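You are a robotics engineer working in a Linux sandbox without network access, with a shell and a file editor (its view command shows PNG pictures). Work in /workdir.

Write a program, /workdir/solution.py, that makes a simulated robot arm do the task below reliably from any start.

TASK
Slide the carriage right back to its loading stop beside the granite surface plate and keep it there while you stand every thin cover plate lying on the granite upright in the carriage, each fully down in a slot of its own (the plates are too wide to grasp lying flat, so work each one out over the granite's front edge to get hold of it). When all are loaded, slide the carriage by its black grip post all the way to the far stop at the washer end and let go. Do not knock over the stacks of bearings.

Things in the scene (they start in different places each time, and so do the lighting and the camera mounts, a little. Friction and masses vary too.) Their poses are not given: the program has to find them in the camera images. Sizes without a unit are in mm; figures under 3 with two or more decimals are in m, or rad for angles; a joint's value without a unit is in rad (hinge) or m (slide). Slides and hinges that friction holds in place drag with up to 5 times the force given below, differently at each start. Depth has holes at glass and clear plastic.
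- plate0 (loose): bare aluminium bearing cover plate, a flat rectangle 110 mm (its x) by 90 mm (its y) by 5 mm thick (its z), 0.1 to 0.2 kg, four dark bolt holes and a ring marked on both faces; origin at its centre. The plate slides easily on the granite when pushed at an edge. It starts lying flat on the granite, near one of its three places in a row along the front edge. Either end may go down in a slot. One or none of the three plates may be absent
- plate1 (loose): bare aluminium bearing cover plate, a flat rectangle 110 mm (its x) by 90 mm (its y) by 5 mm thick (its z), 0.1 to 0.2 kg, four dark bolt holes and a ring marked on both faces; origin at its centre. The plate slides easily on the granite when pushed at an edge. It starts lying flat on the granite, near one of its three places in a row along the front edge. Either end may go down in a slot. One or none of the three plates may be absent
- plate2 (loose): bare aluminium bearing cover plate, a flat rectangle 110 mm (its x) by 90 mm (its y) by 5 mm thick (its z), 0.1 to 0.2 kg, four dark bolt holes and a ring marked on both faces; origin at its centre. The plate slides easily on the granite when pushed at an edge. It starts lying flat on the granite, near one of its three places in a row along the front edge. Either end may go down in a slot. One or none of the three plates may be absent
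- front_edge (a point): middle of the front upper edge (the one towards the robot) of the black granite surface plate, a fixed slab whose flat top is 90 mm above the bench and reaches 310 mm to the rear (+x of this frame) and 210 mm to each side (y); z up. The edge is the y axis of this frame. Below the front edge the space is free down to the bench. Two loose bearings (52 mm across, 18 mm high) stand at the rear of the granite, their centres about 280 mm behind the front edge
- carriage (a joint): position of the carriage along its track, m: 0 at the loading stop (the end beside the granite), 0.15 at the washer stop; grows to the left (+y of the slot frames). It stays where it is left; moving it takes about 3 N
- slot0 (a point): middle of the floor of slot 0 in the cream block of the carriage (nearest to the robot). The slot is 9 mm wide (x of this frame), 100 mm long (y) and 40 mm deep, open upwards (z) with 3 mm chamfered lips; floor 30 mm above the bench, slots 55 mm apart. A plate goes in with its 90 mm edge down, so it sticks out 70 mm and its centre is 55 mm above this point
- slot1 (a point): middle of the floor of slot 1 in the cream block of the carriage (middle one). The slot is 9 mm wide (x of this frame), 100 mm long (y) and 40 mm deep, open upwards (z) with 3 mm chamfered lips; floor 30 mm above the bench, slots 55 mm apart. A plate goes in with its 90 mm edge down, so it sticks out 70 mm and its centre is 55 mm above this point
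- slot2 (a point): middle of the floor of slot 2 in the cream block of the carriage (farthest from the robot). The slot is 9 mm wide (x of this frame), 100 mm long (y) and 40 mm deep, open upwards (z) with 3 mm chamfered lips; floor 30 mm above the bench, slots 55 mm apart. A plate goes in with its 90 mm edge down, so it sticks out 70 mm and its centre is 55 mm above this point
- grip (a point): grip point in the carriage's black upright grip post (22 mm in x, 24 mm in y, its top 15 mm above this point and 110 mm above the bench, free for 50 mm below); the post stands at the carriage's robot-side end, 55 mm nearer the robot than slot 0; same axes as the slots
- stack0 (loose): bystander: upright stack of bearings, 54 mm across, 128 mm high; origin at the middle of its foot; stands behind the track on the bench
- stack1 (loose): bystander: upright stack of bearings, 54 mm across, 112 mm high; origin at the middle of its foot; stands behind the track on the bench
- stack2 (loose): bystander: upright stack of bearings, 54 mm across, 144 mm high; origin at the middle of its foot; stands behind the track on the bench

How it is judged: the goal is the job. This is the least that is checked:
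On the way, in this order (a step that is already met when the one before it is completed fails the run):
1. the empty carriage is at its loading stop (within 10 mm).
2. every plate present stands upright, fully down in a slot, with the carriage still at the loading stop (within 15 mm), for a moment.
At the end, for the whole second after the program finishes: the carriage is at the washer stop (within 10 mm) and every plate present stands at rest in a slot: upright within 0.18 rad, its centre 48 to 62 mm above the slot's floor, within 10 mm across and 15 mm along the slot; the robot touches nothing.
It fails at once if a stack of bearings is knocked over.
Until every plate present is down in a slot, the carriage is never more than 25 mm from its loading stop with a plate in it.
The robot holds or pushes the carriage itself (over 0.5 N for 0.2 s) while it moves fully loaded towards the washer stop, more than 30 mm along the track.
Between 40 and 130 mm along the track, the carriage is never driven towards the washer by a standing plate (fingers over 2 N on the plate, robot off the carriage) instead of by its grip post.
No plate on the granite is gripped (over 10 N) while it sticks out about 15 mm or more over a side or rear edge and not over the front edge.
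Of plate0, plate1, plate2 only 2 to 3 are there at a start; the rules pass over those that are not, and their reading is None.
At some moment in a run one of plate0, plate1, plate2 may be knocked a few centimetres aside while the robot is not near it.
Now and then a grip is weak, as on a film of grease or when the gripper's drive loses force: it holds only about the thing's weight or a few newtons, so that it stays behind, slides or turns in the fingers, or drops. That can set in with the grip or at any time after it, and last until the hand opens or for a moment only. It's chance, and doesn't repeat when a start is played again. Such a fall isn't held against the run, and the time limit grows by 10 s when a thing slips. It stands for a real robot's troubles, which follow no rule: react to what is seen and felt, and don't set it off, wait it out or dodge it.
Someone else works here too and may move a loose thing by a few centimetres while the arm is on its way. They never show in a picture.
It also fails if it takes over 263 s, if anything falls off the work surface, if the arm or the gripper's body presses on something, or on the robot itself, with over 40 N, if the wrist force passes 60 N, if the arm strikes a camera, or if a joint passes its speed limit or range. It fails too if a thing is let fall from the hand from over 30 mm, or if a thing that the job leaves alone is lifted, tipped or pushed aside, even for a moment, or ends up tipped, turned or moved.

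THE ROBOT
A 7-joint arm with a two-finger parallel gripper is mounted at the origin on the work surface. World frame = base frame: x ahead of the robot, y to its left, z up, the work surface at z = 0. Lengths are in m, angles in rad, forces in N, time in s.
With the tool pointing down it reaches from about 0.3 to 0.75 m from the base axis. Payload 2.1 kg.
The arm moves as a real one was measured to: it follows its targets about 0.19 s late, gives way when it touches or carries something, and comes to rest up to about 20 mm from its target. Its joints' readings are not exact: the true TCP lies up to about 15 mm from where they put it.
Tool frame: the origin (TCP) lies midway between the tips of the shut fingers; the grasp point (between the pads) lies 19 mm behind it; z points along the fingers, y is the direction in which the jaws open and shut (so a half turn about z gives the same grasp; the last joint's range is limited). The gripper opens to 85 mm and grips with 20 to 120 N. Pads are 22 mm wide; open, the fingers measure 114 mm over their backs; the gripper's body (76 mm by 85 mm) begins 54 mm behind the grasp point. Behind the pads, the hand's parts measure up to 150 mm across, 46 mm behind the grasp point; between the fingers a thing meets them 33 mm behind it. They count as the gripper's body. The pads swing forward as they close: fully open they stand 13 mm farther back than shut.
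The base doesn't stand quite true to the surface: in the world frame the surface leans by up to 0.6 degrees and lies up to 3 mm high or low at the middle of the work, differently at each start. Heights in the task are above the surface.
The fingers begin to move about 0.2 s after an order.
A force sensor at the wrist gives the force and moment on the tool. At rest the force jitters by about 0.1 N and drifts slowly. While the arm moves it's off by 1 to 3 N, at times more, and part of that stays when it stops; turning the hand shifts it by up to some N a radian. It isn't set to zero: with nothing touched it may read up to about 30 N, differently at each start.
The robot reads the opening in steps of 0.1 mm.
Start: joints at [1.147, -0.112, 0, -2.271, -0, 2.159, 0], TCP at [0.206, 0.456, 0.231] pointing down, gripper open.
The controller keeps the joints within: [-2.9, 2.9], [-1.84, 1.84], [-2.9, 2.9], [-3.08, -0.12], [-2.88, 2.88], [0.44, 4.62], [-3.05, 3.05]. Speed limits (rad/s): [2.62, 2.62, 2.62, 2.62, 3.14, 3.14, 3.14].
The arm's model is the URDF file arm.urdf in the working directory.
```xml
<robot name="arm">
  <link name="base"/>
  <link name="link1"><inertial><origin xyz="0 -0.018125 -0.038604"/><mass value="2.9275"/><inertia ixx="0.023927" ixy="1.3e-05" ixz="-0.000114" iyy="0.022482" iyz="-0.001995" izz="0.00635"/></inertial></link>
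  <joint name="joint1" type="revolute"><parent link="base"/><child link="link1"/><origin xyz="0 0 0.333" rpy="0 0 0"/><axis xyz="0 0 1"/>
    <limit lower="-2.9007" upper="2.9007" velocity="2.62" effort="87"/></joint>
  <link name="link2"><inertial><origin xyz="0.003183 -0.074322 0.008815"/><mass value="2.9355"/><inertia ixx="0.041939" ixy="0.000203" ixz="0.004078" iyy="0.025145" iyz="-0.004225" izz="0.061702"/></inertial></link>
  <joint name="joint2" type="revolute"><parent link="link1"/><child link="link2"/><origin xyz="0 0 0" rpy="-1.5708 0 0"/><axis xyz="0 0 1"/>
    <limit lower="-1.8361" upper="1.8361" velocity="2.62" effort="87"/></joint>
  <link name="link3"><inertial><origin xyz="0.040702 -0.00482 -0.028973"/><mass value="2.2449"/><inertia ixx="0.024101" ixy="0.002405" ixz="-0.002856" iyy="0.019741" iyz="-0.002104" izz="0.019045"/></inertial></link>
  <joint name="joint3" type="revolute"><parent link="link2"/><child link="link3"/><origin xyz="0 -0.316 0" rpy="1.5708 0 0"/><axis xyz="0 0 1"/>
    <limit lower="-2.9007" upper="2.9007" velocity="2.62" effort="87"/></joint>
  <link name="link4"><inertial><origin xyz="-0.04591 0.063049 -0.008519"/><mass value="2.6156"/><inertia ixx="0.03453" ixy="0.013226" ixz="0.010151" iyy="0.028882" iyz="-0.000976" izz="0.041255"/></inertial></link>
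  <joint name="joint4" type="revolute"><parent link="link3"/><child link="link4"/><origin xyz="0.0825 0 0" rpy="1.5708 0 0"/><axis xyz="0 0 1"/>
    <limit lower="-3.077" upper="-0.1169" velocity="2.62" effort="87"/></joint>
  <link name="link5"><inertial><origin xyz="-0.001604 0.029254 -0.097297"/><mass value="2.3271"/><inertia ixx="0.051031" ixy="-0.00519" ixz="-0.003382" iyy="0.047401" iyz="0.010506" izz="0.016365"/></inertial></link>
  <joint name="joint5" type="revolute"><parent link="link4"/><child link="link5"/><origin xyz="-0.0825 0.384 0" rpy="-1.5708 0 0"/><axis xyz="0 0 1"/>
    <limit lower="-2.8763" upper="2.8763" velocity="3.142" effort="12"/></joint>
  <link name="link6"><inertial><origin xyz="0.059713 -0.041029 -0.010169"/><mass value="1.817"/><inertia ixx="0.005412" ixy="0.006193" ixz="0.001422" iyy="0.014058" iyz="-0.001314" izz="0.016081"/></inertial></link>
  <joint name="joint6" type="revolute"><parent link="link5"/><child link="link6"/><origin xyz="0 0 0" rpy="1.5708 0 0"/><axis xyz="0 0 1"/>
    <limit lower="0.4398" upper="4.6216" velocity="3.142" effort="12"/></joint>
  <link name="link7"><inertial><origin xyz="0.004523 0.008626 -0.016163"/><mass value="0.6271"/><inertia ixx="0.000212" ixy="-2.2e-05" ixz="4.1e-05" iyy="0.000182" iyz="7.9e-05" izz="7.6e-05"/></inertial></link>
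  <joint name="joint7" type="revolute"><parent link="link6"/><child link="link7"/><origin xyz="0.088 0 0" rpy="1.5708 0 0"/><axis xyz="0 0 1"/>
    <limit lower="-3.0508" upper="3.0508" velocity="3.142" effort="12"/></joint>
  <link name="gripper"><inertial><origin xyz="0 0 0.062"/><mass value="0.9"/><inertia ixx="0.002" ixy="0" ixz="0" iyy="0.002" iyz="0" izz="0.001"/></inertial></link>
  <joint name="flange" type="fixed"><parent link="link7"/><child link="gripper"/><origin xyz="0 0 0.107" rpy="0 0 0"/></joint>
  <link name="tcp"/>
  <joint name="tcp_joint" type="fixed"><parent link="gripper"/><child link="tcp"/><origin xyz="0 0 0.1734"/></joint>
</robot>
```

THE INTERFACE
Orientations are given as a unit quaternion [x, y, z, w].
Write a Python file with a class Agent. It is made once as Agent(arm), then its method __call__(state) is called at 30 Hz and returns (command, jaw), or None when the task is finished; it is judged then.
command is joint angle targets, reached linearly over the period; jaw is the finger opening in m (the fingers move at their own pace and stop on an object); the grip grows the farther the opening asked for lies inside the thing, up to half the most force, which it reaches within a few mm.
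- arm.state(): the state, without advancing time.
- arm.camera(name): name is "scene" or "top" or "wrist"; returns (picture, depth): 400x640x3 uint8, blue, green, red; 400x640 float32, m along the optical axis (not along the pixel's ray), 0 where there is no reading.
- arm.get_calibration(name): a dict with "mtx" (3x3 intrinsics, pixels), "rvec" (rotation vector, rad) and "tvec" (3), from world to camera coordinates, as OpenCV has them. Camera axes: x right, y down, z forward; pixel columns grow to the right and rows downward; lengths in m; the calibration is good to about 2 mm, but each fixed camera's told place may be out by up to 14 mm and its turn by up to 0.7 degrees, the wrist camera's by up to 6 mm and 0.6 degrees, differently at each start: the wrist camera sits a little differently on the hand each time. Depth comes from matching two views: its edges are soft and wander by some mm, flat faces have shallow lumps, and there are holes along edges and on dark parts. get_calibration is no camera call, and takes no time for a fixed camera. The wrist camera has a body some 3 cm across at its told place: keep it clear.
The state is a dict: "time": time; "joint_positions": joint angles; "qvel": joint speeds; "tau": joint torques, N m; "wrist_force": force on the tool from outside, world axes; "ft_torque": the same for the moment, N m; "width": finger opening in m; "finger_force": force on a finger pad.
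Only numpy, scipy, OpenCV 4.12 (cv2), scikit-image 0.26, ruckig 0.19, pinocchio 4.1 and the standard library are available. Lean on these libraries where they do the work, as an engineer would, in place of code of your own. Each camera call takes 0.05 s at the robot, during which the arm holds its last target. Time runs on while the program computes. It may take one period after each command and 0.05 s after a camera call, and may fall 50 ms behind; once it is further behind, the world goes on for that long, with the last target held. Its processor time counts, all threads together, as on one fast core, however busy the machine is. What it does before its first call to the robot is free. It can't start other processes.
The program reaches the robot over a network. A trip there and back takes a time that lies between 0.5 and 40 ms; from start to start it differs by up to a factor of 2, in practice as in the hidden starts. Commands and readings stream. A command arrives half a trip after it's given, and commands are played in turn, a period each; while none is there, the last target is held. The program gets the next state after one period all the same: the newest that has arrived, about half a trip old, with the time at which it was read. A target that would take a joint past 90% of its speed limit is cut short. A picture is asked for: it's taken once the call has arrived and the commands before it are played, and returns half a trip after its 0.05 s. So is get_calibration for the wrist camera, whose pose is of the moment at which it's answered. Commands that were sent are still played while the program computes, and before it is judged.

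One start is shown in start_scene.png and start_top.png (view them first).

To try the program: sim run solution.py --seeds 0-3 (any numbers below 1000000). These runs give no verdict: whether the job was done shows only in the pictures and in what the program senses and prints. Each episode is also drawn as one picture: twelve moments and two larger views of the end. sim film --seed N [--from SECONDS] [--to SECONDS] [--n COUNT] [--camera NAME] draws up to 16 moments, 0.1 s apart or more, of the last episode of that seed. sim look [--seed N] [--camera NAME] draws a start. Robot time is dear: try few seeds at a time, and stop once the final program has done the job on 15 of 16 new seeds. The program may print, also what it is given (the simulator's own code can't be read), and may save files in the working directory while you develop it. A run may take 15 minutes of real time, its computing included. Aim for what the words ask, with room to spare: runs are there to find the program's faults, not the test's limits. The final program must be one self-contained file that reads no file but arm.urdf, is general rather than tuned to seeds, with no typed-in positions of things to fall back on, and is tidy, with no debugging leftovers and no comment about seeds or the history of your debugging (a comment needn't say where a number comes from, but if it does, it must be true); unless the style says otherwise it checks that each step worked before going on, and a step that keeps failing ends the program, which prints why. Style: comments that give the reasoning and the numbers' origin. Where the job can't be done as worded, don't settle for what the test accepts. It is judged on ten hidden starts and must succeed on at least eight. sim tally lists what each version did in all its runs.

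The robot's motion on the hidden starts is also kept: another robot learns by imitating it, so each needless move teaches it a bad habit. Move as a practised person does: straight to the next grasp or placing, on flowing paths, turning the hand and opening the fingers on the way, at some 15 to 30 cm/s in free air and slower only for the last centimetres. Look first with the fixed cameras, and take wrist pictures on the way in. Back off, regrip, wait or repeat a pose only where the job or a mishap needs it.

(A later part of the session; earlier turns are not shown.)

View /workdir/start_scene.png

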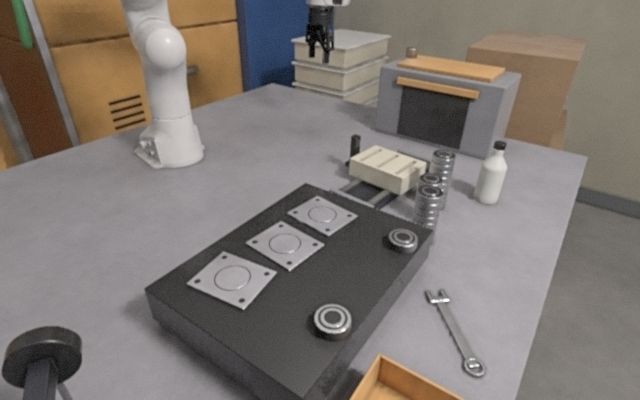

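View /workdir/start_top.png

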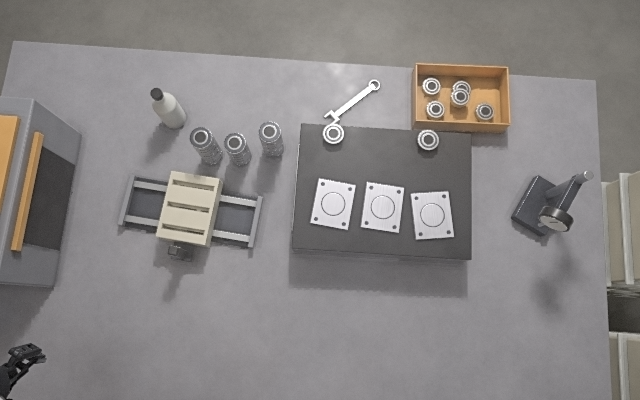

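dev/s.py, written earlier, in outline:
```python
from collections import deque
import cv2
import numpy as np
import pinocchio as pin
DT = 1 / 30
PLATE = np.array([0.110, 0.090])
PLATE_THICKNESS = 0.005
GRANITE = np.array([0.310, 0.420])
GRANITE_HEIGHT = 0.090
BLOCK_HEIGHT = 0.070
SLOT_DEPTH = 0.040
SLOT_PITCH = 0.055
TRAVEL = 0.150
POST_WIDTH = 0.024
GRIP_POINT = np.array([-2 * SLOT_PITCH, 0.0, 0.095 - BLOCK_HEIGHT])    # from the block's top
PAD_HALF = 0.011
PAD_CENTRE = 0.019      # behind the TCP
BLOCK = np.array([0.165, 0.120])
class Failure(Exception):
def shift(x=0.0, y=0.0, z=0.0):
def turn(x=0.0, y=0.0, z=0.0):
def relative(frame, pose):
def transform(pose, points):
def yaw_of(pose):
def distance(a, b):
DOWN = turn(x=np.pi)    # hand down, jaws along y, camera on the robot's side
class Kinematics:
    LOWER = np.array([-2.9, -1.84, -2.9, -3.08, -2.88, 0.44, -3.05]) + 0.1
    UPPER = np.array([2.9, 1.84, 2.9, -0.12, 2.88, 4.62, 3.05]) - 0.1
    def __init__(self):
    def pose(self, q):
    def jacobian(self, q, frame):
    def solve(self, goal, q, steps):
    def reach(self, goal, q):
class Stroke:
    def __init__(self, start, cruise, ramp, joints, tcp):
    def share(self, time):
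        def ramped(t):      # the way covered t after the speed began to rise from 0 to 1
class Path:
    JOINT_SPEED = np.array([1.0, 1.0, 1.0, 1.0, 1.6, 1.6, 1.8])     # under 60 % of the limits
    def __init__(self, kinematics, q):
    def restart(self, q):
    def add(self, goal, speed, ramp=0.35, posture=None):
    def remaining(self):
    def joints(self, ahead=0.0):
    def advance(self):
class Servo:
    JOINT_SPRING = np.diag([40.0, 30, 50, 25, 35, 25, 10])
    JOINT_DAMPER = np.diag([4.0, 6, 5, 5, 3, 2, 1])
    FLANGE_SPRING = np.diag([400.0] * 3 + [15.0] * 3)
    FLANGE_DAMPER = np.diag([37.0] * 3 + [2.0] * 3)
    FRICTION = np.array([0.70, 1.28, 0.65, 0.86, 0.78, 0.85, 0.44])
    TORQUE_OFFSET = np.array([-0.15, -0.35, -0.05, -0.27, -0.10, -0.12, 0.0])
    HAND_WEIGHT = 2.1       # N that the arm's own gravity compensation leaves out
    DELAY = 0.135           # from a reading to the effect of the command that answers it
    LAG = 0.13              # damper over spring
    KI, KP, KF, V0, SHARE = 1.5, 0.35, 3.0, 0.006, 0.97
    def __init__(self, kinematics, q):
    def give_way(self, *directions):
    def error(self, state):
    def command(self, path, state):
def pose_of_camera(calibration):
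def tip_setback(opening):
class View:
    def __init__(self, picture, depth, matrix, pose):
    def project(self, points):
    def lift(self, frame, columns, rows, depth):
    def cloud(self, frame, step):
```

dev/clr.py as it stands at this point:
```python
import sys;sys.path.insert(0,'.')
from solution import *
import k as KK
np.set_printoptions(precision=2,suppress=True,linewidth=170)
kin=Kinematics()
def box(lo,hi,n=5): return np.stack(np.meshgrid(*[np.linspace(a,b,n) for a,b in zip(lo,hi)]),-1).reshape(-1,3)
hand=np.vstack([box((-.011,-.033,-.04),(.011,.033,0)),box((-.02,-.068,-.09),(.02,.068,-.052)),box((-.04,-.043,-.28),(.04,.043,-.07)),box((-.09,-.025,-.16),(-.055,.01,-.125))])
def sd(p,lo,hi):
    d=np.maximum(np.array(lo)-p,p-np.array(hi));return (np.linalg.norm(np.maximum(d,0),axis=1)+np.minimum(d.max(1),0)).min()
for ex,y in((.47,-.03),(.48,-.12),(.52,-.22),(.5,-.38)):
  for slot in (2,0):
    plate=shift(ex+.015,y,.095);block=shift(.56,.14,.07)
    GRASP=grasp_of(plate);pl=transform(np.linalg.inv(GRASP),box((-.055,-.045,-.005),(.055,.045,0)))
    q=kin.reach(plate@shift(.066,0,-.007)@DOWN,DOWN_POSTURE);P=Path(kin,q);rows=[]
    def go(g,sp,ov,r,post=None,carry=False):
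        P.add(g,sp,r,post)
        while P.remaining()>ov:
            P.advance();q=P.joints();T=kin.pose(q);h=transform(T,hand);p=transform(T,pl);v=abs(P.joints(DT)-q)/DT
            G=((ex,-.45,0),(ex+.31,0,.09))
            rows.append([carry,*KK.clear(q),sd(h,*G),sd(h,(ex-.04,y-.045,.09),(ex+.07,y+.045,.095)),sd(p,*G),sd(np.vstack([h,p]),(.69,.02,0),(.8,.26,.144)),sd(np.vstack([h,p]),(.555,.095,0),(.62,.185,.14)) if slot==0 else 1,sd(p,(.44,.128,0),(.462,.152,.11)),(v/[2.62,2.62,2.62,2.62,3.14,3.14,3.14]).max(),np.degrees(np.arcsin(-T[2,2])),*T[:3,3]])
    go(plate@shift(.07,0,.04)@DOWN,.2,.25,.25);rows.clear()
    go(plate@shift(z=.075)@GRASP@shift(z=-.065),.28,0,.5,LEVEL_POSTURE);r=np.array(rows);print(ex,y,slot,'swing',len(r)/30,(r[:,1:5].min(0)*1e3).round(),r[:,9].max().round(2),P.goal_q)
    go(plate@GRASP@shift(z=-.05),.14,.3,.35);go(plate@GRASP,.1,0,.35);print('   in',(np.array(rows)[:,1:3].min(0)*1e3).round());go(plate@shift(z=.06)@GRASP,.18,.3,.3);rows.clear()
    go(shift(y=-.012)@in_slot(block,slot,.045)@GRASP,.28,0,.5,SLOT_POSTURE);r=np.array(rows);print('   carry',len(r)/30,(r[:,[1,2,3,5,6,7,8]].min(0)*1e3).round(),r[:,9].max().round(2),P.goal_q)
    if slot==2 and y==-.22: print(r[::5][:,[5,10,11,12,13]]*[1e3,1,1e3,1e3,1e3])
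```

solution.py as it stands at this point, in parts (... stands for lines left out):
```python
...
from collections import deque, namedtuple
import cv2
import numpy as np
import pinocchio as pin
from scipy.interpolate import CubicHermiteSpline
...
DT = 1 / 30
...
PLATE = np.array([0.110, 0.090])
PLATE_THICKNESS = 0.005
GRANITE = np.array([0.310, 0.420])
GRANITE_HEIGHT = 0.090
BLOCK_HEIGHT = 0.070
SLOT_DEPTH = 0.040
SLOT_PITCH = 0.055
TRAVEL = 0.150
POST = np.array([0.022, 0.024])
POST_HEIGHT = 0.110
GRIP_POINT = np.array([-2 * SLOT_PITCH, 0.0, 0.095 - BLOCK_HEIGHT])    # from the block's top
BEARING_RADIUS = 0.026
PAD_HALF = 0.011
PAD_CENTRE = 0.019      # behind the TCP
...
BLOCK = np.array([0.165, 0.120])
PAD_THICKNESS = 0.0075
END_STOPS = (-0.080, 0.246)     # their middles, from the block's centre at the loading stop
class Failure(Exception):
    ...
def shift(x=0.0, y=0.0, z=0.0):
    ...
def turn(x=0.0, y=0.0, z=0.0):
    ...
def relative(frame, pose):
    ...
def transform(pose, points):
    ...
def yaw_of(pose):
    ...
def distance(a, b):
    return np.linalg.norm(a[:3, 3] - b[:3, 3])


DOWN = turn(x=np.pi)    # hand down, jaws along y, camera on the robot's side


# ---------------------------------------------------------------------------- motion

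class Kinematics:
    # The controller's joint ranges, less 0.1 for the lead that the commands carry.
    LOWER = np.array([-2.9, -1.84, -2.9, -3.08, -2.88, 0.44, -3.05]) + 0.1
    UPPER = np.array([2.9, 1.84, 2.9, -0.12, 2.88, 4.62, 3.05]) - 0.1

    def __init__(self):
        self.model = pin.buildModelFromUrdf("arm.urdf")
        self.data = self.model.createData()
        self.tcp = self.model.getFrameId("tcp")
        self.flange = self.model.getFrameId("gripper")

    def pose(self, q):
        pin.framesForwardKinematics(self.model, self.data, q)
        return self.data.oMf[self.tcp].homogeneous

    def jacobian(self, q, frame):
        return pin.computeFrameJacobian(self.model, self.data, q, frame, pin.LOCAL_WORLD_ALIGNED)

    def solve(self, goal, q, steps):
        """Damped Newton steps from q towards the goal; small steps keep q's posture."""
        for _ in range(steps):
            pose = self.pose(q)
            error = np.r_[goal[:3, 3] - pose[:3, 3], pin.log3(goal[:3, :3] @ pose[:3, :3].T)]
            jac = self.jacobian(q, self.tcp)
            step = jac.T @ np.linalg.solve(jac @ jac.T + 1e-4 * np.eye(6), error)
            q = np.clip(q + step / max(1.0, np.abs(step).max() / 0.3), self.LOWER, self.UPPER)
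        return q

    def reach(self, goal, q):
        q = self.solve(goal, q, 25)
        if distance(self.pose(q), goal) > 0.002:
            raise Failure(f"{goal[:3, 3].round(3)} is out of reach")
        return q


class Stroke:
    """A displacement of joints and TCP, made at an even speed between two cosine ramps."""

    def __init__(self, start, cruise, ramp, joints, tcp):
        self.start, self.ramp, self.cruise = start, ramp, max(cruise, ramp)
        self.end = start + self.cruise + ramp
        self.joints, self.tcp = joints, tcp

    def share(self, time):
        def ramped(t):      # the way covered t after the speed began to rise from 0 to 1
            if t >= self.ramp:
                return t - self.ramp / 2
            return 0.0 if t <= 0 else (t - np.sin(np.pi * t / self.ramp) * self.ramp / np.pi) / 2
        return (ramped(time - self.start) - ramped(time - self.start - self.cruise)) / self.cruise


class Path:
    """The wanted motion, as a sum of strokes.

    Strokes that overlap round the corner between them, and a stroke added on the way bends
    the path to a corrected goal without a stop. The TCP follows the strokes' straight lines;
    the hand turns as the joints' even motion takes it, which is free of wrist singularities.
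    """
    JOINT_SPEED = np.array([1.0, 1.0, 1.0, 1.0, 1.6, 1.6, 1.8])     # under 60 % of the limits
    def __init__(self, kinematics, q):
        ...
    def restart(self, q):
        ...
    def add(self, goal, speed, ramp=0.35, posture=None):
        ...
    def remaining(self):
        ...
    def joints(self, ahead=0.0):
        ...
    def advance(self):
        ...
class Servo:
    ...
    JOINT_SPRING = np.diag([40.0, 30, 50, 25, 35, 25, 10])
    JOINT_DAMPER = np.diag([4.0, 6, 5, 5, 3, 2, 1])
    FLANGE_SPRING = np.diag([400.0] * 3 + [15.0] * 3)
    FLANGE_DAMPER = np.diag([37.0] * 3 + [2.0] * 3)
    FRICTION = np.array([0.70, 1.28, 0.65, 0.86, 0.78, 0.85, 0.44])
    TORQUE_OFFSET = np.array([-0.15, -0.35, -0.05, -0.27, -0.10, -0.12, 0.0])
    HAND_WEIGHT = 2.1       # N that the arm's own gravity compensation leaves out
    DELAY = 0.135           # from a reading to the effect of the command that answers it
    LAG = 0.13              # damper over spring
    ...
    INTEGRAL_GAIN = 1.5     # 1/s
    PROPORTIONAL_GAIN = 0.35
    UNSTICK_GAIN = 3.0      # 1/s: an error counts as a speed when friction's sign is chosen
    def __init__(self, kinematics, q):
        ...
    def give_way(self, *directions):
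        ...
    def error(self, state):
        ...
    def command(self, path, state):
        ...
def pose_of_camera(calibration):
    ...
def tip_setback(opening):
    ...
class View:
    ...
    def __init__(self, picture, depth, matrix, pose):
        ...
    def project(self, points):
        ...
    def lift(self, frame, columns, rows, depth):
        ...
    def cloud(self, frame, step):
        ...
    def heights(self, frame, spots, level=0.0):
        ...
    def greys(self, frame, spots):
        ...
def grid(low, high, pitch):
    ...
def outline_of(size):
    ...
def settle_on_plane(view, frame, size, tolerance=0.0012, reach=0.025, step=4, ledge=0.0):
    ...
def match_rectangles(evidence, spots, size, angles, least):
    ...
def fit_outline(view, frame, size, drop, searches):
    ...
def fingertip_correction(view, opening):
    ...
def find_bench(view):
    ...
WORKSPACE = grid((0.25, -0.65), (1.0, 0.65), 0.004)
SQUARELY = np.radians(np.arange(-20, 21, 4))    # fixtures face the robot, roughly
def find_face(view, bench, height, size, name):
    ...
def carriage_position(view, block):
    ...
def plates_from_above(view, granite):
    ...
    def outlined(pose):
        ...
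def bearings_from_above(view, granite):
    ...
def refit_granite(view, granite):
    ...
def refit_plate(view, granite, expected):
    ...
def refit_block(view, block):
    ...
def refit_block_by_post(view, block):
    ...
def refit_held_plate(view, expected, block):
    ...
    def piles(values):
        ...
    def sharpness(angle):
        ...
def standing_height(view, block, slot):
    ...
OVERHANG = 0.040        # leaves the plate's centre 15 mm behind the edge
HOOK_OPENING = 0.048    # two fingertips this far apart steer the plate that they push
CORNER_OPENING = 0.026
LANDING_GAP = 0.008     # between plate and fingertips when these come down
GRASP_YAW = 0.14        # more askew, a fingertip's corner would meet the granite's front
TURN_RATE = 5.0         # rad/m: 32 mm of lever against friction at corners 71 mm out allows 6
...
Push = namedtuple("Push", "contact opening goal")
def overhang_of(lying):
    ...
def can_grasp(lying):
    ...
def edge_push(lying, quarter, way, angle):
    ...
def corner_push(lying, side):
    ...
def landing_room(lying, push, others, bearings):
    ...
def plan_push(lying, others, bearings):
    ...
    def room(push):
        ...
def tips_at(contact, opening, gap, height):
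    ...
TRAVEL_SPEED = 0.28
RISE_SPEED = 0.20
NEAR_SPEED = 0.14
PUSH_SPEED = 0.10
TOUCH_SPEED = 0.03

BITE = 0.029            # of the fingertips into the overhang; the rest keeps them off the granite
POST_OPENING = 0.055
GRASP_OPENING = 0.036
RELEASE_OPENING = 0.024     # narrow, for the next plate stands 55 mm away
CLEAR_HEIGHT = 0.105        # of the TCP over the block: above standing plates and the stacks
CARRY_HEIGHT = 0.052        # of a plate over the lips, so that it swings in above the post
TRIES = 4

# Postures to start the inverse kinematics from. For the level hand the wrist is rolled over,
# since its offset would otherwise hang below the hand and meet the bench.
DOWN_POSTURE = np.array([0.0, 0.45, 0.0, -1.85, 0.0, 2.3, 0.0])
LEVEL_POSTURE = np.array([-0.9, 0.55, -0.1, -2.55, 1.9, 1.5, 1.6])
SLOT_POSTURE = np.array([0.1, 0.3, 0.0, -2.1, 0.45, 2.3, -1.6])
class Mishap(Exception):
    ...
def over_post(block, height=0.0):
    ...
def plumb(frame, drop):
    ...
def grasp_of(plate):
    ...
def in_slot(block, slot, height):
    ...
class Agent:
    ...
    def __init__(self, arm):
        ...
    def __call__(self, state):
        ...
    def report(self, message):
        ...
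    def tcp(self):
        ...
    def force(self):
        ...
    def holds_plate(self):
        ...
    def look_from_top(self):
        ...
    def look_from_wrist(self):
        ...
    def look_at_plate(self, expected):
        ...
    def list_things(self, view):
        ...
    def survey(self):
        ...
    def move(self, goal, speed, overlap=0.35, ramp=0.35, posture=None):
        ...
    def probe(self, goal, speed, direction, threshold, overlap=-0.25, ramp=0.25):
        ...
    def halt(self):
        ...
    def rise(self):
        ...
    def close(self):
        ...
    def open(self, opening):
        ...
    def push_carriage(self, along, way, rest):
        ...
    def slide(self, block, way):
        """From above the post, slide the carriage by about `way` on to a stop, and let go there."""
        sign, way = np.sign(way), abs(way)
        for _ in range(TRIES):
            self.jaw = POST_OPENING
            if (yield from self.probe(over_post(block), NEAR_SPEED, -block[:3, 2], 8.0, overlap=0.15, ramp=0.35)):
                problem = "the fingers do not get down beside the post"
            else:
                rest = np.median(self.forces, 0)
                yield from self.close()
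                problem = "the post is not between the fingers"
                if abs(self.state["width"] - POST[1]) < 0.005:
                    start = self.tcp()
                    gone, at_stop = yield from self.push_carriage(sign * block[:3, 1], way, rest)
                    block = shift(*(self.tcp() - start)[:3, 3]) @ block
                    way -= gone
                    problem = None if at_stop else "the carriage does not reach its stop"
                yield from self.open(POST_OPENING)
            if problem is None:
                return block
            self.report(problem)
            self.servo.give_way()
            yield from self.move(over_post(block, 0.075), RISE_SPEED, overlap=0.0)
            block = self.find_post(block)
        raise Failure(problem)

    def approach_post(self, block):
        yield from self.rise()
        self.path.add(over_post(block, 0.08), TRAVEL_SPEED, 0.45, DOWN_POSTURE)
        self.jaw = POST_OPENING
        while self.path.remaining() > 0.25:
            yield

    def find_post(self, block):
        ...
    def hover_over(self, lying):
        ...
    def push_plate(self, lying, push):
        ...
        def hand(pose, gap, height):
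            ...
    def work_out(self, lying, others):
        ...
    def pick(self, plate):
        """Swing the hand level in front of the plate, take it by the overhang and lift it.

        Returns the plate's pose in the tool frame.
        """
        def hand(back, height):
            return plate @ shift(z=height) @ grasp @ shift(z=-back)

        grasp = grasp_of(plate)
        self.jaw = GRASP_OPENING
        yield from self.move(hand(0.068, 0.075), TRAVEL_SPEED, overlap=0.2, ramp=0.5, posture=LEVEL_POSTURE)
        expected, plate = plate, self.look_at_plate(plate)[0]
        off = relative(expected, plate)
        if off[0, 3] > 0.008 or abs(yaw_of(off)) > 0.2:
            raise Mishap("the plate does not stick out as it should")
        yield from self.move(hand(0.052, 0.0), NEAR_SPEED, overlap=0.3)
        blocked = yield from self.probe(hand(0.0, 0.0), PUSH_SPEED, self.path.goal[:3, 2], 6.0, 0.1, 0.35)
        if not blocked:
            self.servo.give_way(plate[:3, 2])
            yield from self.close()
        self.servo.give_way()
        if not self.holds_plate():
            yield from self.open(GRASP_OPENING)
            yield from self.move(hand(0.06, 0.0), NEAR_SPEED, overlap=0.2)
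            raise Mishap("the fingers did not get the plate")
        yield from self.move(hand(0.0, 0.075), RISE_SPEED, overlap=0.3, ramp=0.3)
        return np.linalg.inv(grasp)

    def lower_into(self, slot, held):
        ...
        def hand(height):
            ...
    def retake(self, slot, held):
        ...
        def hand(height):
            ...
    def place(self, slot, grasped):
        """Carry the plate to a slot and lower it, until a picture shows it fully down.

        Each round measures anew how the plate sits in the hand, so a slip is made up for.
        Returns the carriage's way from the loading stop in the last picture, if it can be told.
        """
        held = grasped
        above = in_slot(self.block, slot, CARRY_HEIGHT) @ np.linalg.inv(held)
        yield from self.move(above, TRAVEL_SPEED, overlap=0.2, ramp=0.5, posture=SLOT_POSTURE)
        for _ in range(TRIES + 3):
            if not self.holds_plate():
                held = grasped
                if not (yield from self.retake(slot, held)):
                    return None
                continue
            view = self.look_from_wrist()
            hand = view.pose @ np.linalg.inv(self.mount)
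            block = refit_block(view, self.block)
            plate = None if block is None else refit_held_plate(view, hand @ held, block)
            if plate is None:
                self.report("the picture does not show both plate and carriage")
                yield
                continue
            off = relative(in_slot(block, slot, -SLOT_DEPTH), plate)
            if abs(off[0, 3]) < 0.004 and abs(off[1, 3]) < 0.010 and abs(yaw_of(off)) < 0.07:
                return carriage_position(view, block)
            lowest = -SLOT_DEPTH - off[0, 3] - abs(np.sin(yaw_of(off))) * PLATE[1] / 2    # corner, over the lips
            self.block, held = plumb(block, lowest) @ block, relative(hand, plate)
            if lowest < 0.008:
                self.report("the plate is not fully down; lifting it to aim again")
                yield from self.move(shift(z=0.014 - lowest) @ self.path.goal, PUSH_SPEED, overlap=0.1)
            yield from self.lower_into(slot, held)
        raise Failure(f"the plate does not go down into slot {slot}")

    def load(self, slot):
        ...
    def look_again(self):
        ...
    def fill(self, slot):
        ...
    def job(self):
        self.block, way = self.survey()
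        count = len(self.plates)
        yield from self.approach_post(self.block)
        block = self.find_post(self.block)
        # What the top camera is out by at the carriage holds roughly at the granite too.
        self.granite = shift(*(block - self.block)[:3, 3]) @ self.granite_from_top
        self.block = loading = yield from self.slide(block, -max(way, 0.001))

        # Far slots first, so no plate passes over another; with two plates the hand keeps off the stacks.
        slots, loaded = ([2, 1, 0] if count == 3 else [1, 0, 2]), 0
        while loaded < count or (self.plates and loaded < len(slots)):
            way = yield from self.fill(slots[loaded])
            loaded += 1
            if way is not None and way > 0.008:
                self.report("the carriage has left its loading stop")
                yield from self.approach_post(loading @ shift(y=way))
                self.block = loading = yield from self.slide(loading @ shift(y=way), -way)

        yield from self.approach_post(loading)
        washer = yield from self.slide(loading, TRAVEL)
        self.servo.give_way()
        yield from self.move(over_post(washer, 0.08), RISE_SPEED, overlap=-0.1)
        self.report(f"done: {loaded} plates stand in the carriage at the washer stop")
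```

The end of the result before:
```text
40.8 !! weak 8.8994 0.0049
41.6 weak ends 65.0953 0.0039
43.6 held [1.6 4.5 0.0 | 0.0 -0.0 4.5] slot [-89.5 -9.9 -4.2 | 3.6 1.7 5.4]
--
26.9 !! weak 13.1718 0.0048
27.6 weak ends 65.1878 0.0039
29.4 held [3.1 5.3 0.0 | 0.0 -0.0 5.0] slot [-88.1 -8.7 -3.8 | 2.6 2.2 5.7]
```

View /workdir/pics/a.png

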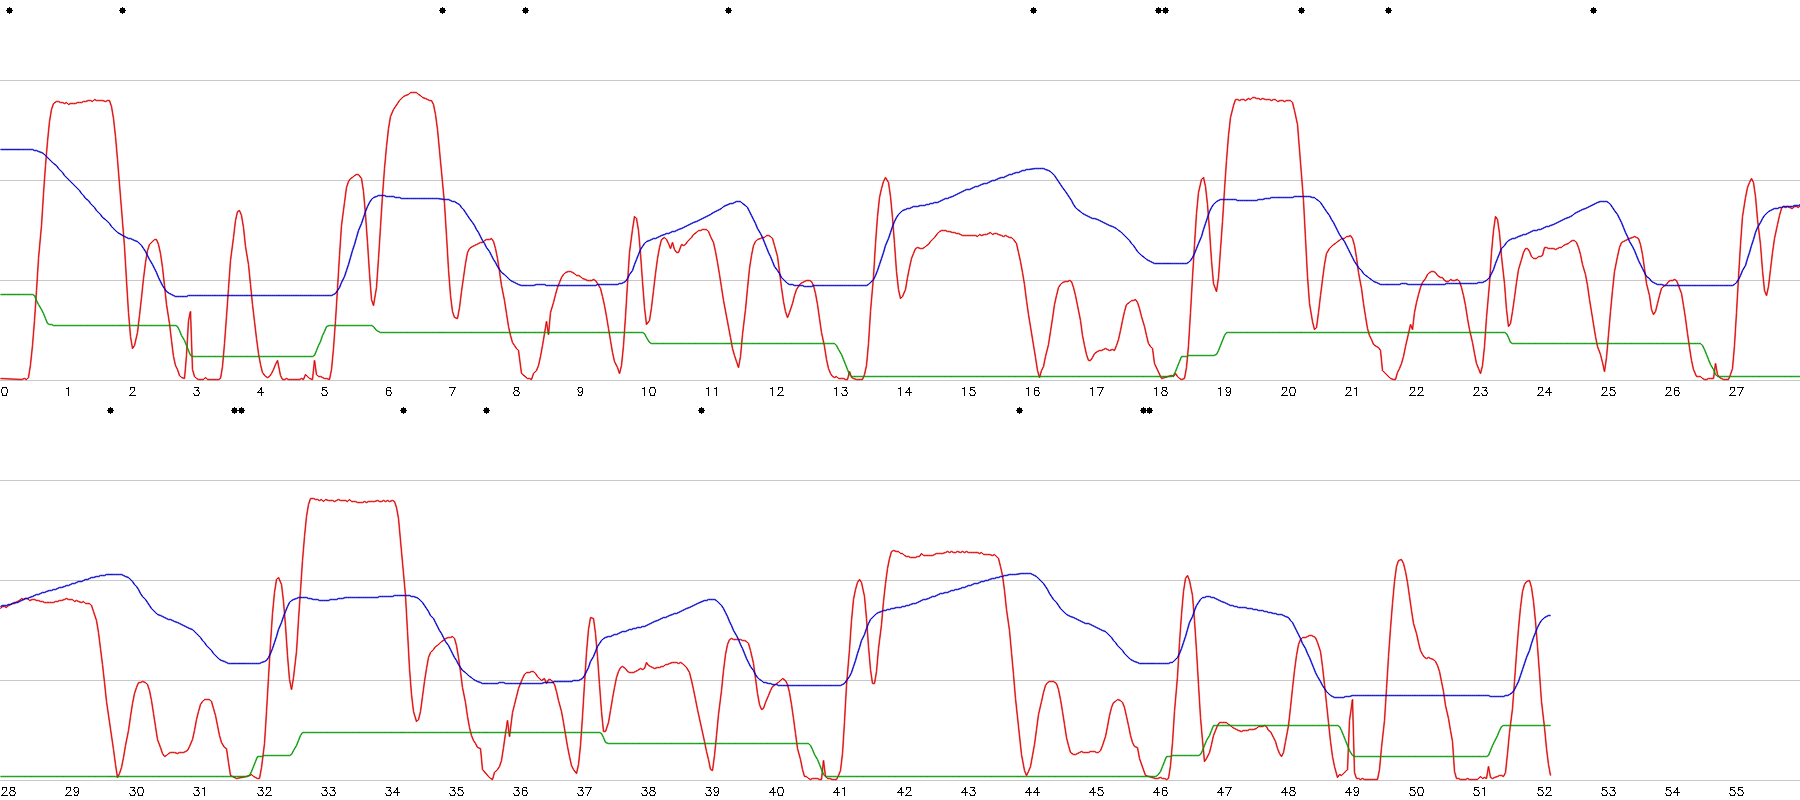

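```bash
cd /workdir; python - <<'E'
s=open('solution.py').read()
def rep(a,b):
    global s
    assert s.count(a)==1,(s.count(a),a);s=s.replace(a,b)
rep('''        yield from self.move(hand(0.068, 0.075), TRAVEL_SPEED, overlap=0.2, ramp=0.5, posture=LEVEL_POSTURE)
''','''        yield from self.move(hand(0.068, 0.088), TRAVEL_SPEED, overlap=0.48, ramp=0.5, posture=LEVEL_POSTURE)
        yield from self.move(hand(0.066, 0.055), NEAR_SPEED, overlap=0.38)      # the picture is taken on the way down
''')
rep('''        above = in_slot(self.block, slot, CARRY_HEIGHT) @ np.linalg.inv(held)
        yield from self.move(above, TRAVEL_SPEED, overlap=0.2, ramp=0.5, posture=SLOT_POSTURE)
''','''        above = in_slot(self.block, slot, CARRY_HEIGHT) @ np.linalg.inv(held)
        yield from self.move(above, TRAVEL_SPEED, overlap=0.45, ramp=0.5, posture=SLOT_POSTURE)
        yield from self.move(shift(z=-0.025) @ above, PUSH_SPEED, overlap=0.38)
''')
rep("CARRY_HEIGHT = 0.052 ","CARRY_HEIGHT = 0.062 ")
rep("1.6, 1.6, 1.8])     # under 60 % of the limits","1.6, 1.6, 2.0])     # under two thirds of the limits")
rep('''        self.path.add(over_post(block, 0.08), TRAVEL_SPEED, 0.45, DOWN_POSTURE)
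        self.jaw = POST_OPENING
        while self.path.remaining() > 0.25:
            yield
''','''        self.jaw = POST_OPENING
        yield from self.move(over_post(block, 0.085), TRAVEL_SPEED, overlap=0.3, ramp=0.45, posture=DOWN_POSTURE)
''')
rep('''        self.block = loading = yield from self.slide(block, -max(way, 0.001))
''','''        yield from self.move(over_post(block, 0.05), NEAR_SPEED)    # lines up before the tips pass the post's top
        self.block = loading = yield from self.slide(block, -max(way, 0.001))
''')
rep("ramp=0.3)\n\n    def close","ramp=0.3)\n\n    def close")
open('solution.py','w').write(s)
s=open('dev/clr.py').read()
s=s.replace("shift(z=.075)@GRASP@shift(z=-.065),.28,0,.5,LEVEL_POSTURE);","shift(z=.088)@GRASP@shift(z=-.068),.28,.48,.5,LEVEL_POSTURE);go(plate@shift(z=.055)@GRASP@shift(z=-.066),.14,.38,.35);").replace("shift(z=.06)@GRASP,.18","shift(z=.075)@GRASP,.2").replace("go(shift(y=-.012)@in_slot(block,slot,.045)@GRASP,.28,0,.5,SLOT_POSTURE);","go(in_slot(block,slot,.062)@GRASP,.28,.45,.5,SLOT_POSTURE);go(in_slot(block,slot,.037)@GRASP,.1,0,.35);").replace("    if slot==2 and y==-.22","    if 0").replace("((.47,-.03),","((.47,-.0),(.47,-.05),")
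open('dev/clr.py','w').write(s)
E
python dev/clr.py
cat > dev/e3.py <<'E'
exec(open('dev/w.py').read())
W=Agent
class Agent(W):
    """Harness: drops the first plate over the slot end, and the second on the granite."""
    n=0;force_open=0
    def place(s,slot,h):
        s.n+=1
        if s.n==1:
            s.slot=slot
            yield from s.move(in_slot(s.block@shift(y=-.003),slot,.062)@np.linalg.inv(h),.28,0,.5,SLOT_POSTURE)
            b=refit_block(s.look_from_wrist(),s.block)
            yield from s.move(in_slot(b@shift(y=-.010),slot,.010)@np.linalg.inv(h),.1,-.3)
            yield from s.open(.03);yield from s.move(s.path.goal,.1,-.3);yield from s.move(shift(z=.05)@s.path.goal,.1,0);yield from s.close()
        if s.n==2:
            yield from s.move(s.granite@shift(-.07,.06,.075)@turn(z=.9)@turn(y=.7)@np.linalg.inv(h),.2,-.2,.5)
            yield from s.open(.04);yield from s.move(shift(z=.06)@s.path.goal@shift(z=-.04),.1,0);yield from s.close()
        return (yield from W.place(s,slot,h))
E
sim run dev/e3.py --seeds 15; sim run dev/e3.py --seeds 22
```

```text
0.47 -0.0 2 swing 1.4333333333333333 [121. 135.  31.  26.] 0.67 [-0.78  0.27 -0.06 -2.83  1.69  1.56  1.61]
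   in [ 47. 134.]
   carry 2.6 [ 104.  150.   22.   56.   56. 1000.   58.] 0.68 [-0.04  0.33  0.06 -1.9   0.71  2.11 -1.96]
0.47 -0.0 0 swing 1.4333333333333333 [121. 135.  31.  26.] 0.67 [-0.78  0.27 -0.06 -2.83  1.69  1.56  1.61]
   in [ 47. 134.]
   carry 2.6333333333333333 [104. 150.  26.  56. 139.  39.  24.] 0.68 [-0.02  0.03  0.05 -2.3   0.78  2.19 -2.05]
0.47 -0.05 2 swing 1.4333333333333333 [121. 138.  31.  26.] 0.7 [-0.83  0.27 -0.11 -2.82  1.7   1.55  1.62]
   in [ 48. 137.]
   carry 2.566666666666667 [ 104.  153.   24.   40.   57. 1000.   59.] 0.69 [ 0.01  0.31  0.05 -1.9   0.6   2.15 -1.87]
0.47 -0.05 0 swing 1.4333333333333333 [121. 138.  31.  26.] 0.7 [-0.83  0.27 -0.11 -2.82  1.7   1.55  1.62]
   in [ 48. 137.]
   carry 2.6 [104. 153.  26.  42. 142.  42.  25.] 0.68 [ 0.02  0.01  0.05 -2.31  0.67  2.24 -1.94]
0.48 -0.12 2 swing 1.4333333333333333 [121. 157.  31.  26.] 0.72 [-0.88  0.29 -0.14 -2.78  1.75  1.54  1.65]
   in [ 48. 153.]
   carry 2.5 [ 104.  171.   27.   43.   58. 1000.   65.] 0.69 [ 0.08  0.29  0.02 -1.9   0.45  2.18 -1.74]
0.48 -0.12 0 swing 1.4333333333333333 [121. 157.  31.  26.] 0.72 [-0.88  0.29 -0.14 -2.78  1.75  1.54  1.65]
   in [ 48. 153.]
   carry 2.533333333333333 [104. 171.  27.  48. 145.  41.  26.] 0.68 [ 0.1  -0.01  0.03 -2.3   0.5   2.28 -1.77]
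0.52 -0.22 2 swing 1.5 [121. 211.  31.  26.] 0.77 [-0.91  0.41 -0.16 -2.51  1.75  1.55  1.8 ]
   in [ 47. 211.]
   carry 2.566666666666667 [ 104.  222.   27.   45.   58. 1000.   84.] 0.68 [ 0.09  0.29  0.02 -1.9   0.42  2.19 -1.71]
0.52 -0.22 0 swing 1.5 [121. 211.  31.  26.] 0.77 [-0.91  0.41 -0.16 -2.51  1.75  1.55  1.8 ]
   in [ 47. 211.]
   carry 2.566666666666667 [104. 222.  27.  46. 144.  29.  33.] 0.66 [ 0.11 -0.01  0.03 -2.3   0.47  2.29 -1.74]
0.5 -0.38 2 swing 1.7 [121. 274.  31.  26.] 0.75 [-1.03  0.64 -0.24 -2.08  1.63  1.44  2.01]
   in [ 47. 274.]
   carry 2.7333333333333334 [ 104.  276.   27.   38.   58. 1000.  106.] 0.63 [ 0.09  0.29  0.02 -1.9   0.42  2.19 -1.71]
0.5 -0.38 0 swing 1.7 [121. 274.  31.  26.] 0.75 [-1.03  0.64 -0.24 -2.08  1.63  1.44  2.01]
   in [ 47. 274.]
   carry 2.6666666666666665 [104. 253.  27.  38. 145.  36.  37.] 0.65 [ 0.11 -0.01  0.03 -2.3   0.47  2.29 -1.74]
seed 15: ran (38.58 s, 0.17 s of it while the program computed)
  peaks (forces smoothed over 0.04 s; joint_speed as a share of its limit): {'wrist_N': 19.74, 'joint_speed': 0.67}
  printed:
    21.2 s: the plate slipped out of the fingers
    24.2 s: the plate is not fully down; lifting it to aim again
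    26.8 s: the plate is not fully down; lifting it to aim again
    28.9 s: the plate is not fully down; lifting it to aim again
    30.9 s: the plate is not fully down; lifting it to aim again
    33.0 s: the plate is not fully down; lifting it to aim again
    35.2 s: the plate is not fully down; lifting it to aim again
    37.3 s: giving up: the plate does not go down into slot 1
    run 29 ['20.4 !! weak 0.0000 0.0000']
seed 15 drawn, picture: /workdir/pics/film_68_15.png
1 run
seed 22: ran (38.36 s, 0.16 s of it while the program computed)
  peaks (forces smoothed over 0.04 s; joint_speed as a share of its limit): {'wrist_N': 23.58, 'joint_speed': 0.68}
  printed:
    21.0 s: the plate slipped out of the fingers
    24.0 s: the plate is not fully down; lifting it to aim again
    26.6 s: the plate is not fully down; lifting it to aim again
    28.6 s: the plate is not fully down; lifting it to aim again
    30.7 s: the plate is not fully down; lifting it to aim again
    32.8 s: the plate is not fully down; lifting it to aim again
    34.9 s: the plate is not fully down; lifting it to aim again
    37.0 s: giving up: the plate does not go down into slot 1
    run 30 ['20.3 !! weak 0.0000 0.0000']
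seed 22 drawn, picture: /workdir/pics/film_69_22.png
1 run
/workdir/dev/clr.py:20: RuntimeWarning: invalid value encountered in arcsin
  rows.append([carry,*KK.clear(q),sd(h,*G),sd(h,(ex-.04,y-.045,.09),(ex+.07,y+.045,.095)),sd(p,*G),sd(np.vstack([h,p]),(.69,.02,0),(.8,.26,.144)),sd(np.vstack([h,p]),(.555,.095,0),(.62,.185,.14)) if slot==0 else 1,sd(p,(.44,.128,0),(.462,.152,.11)),(v/[2.62,2.62,2.62,2.62,3.14,3.14,3.14]).max(),np.degrees(np.arcsin(-T[2,2])),*T[:3,3]])
```

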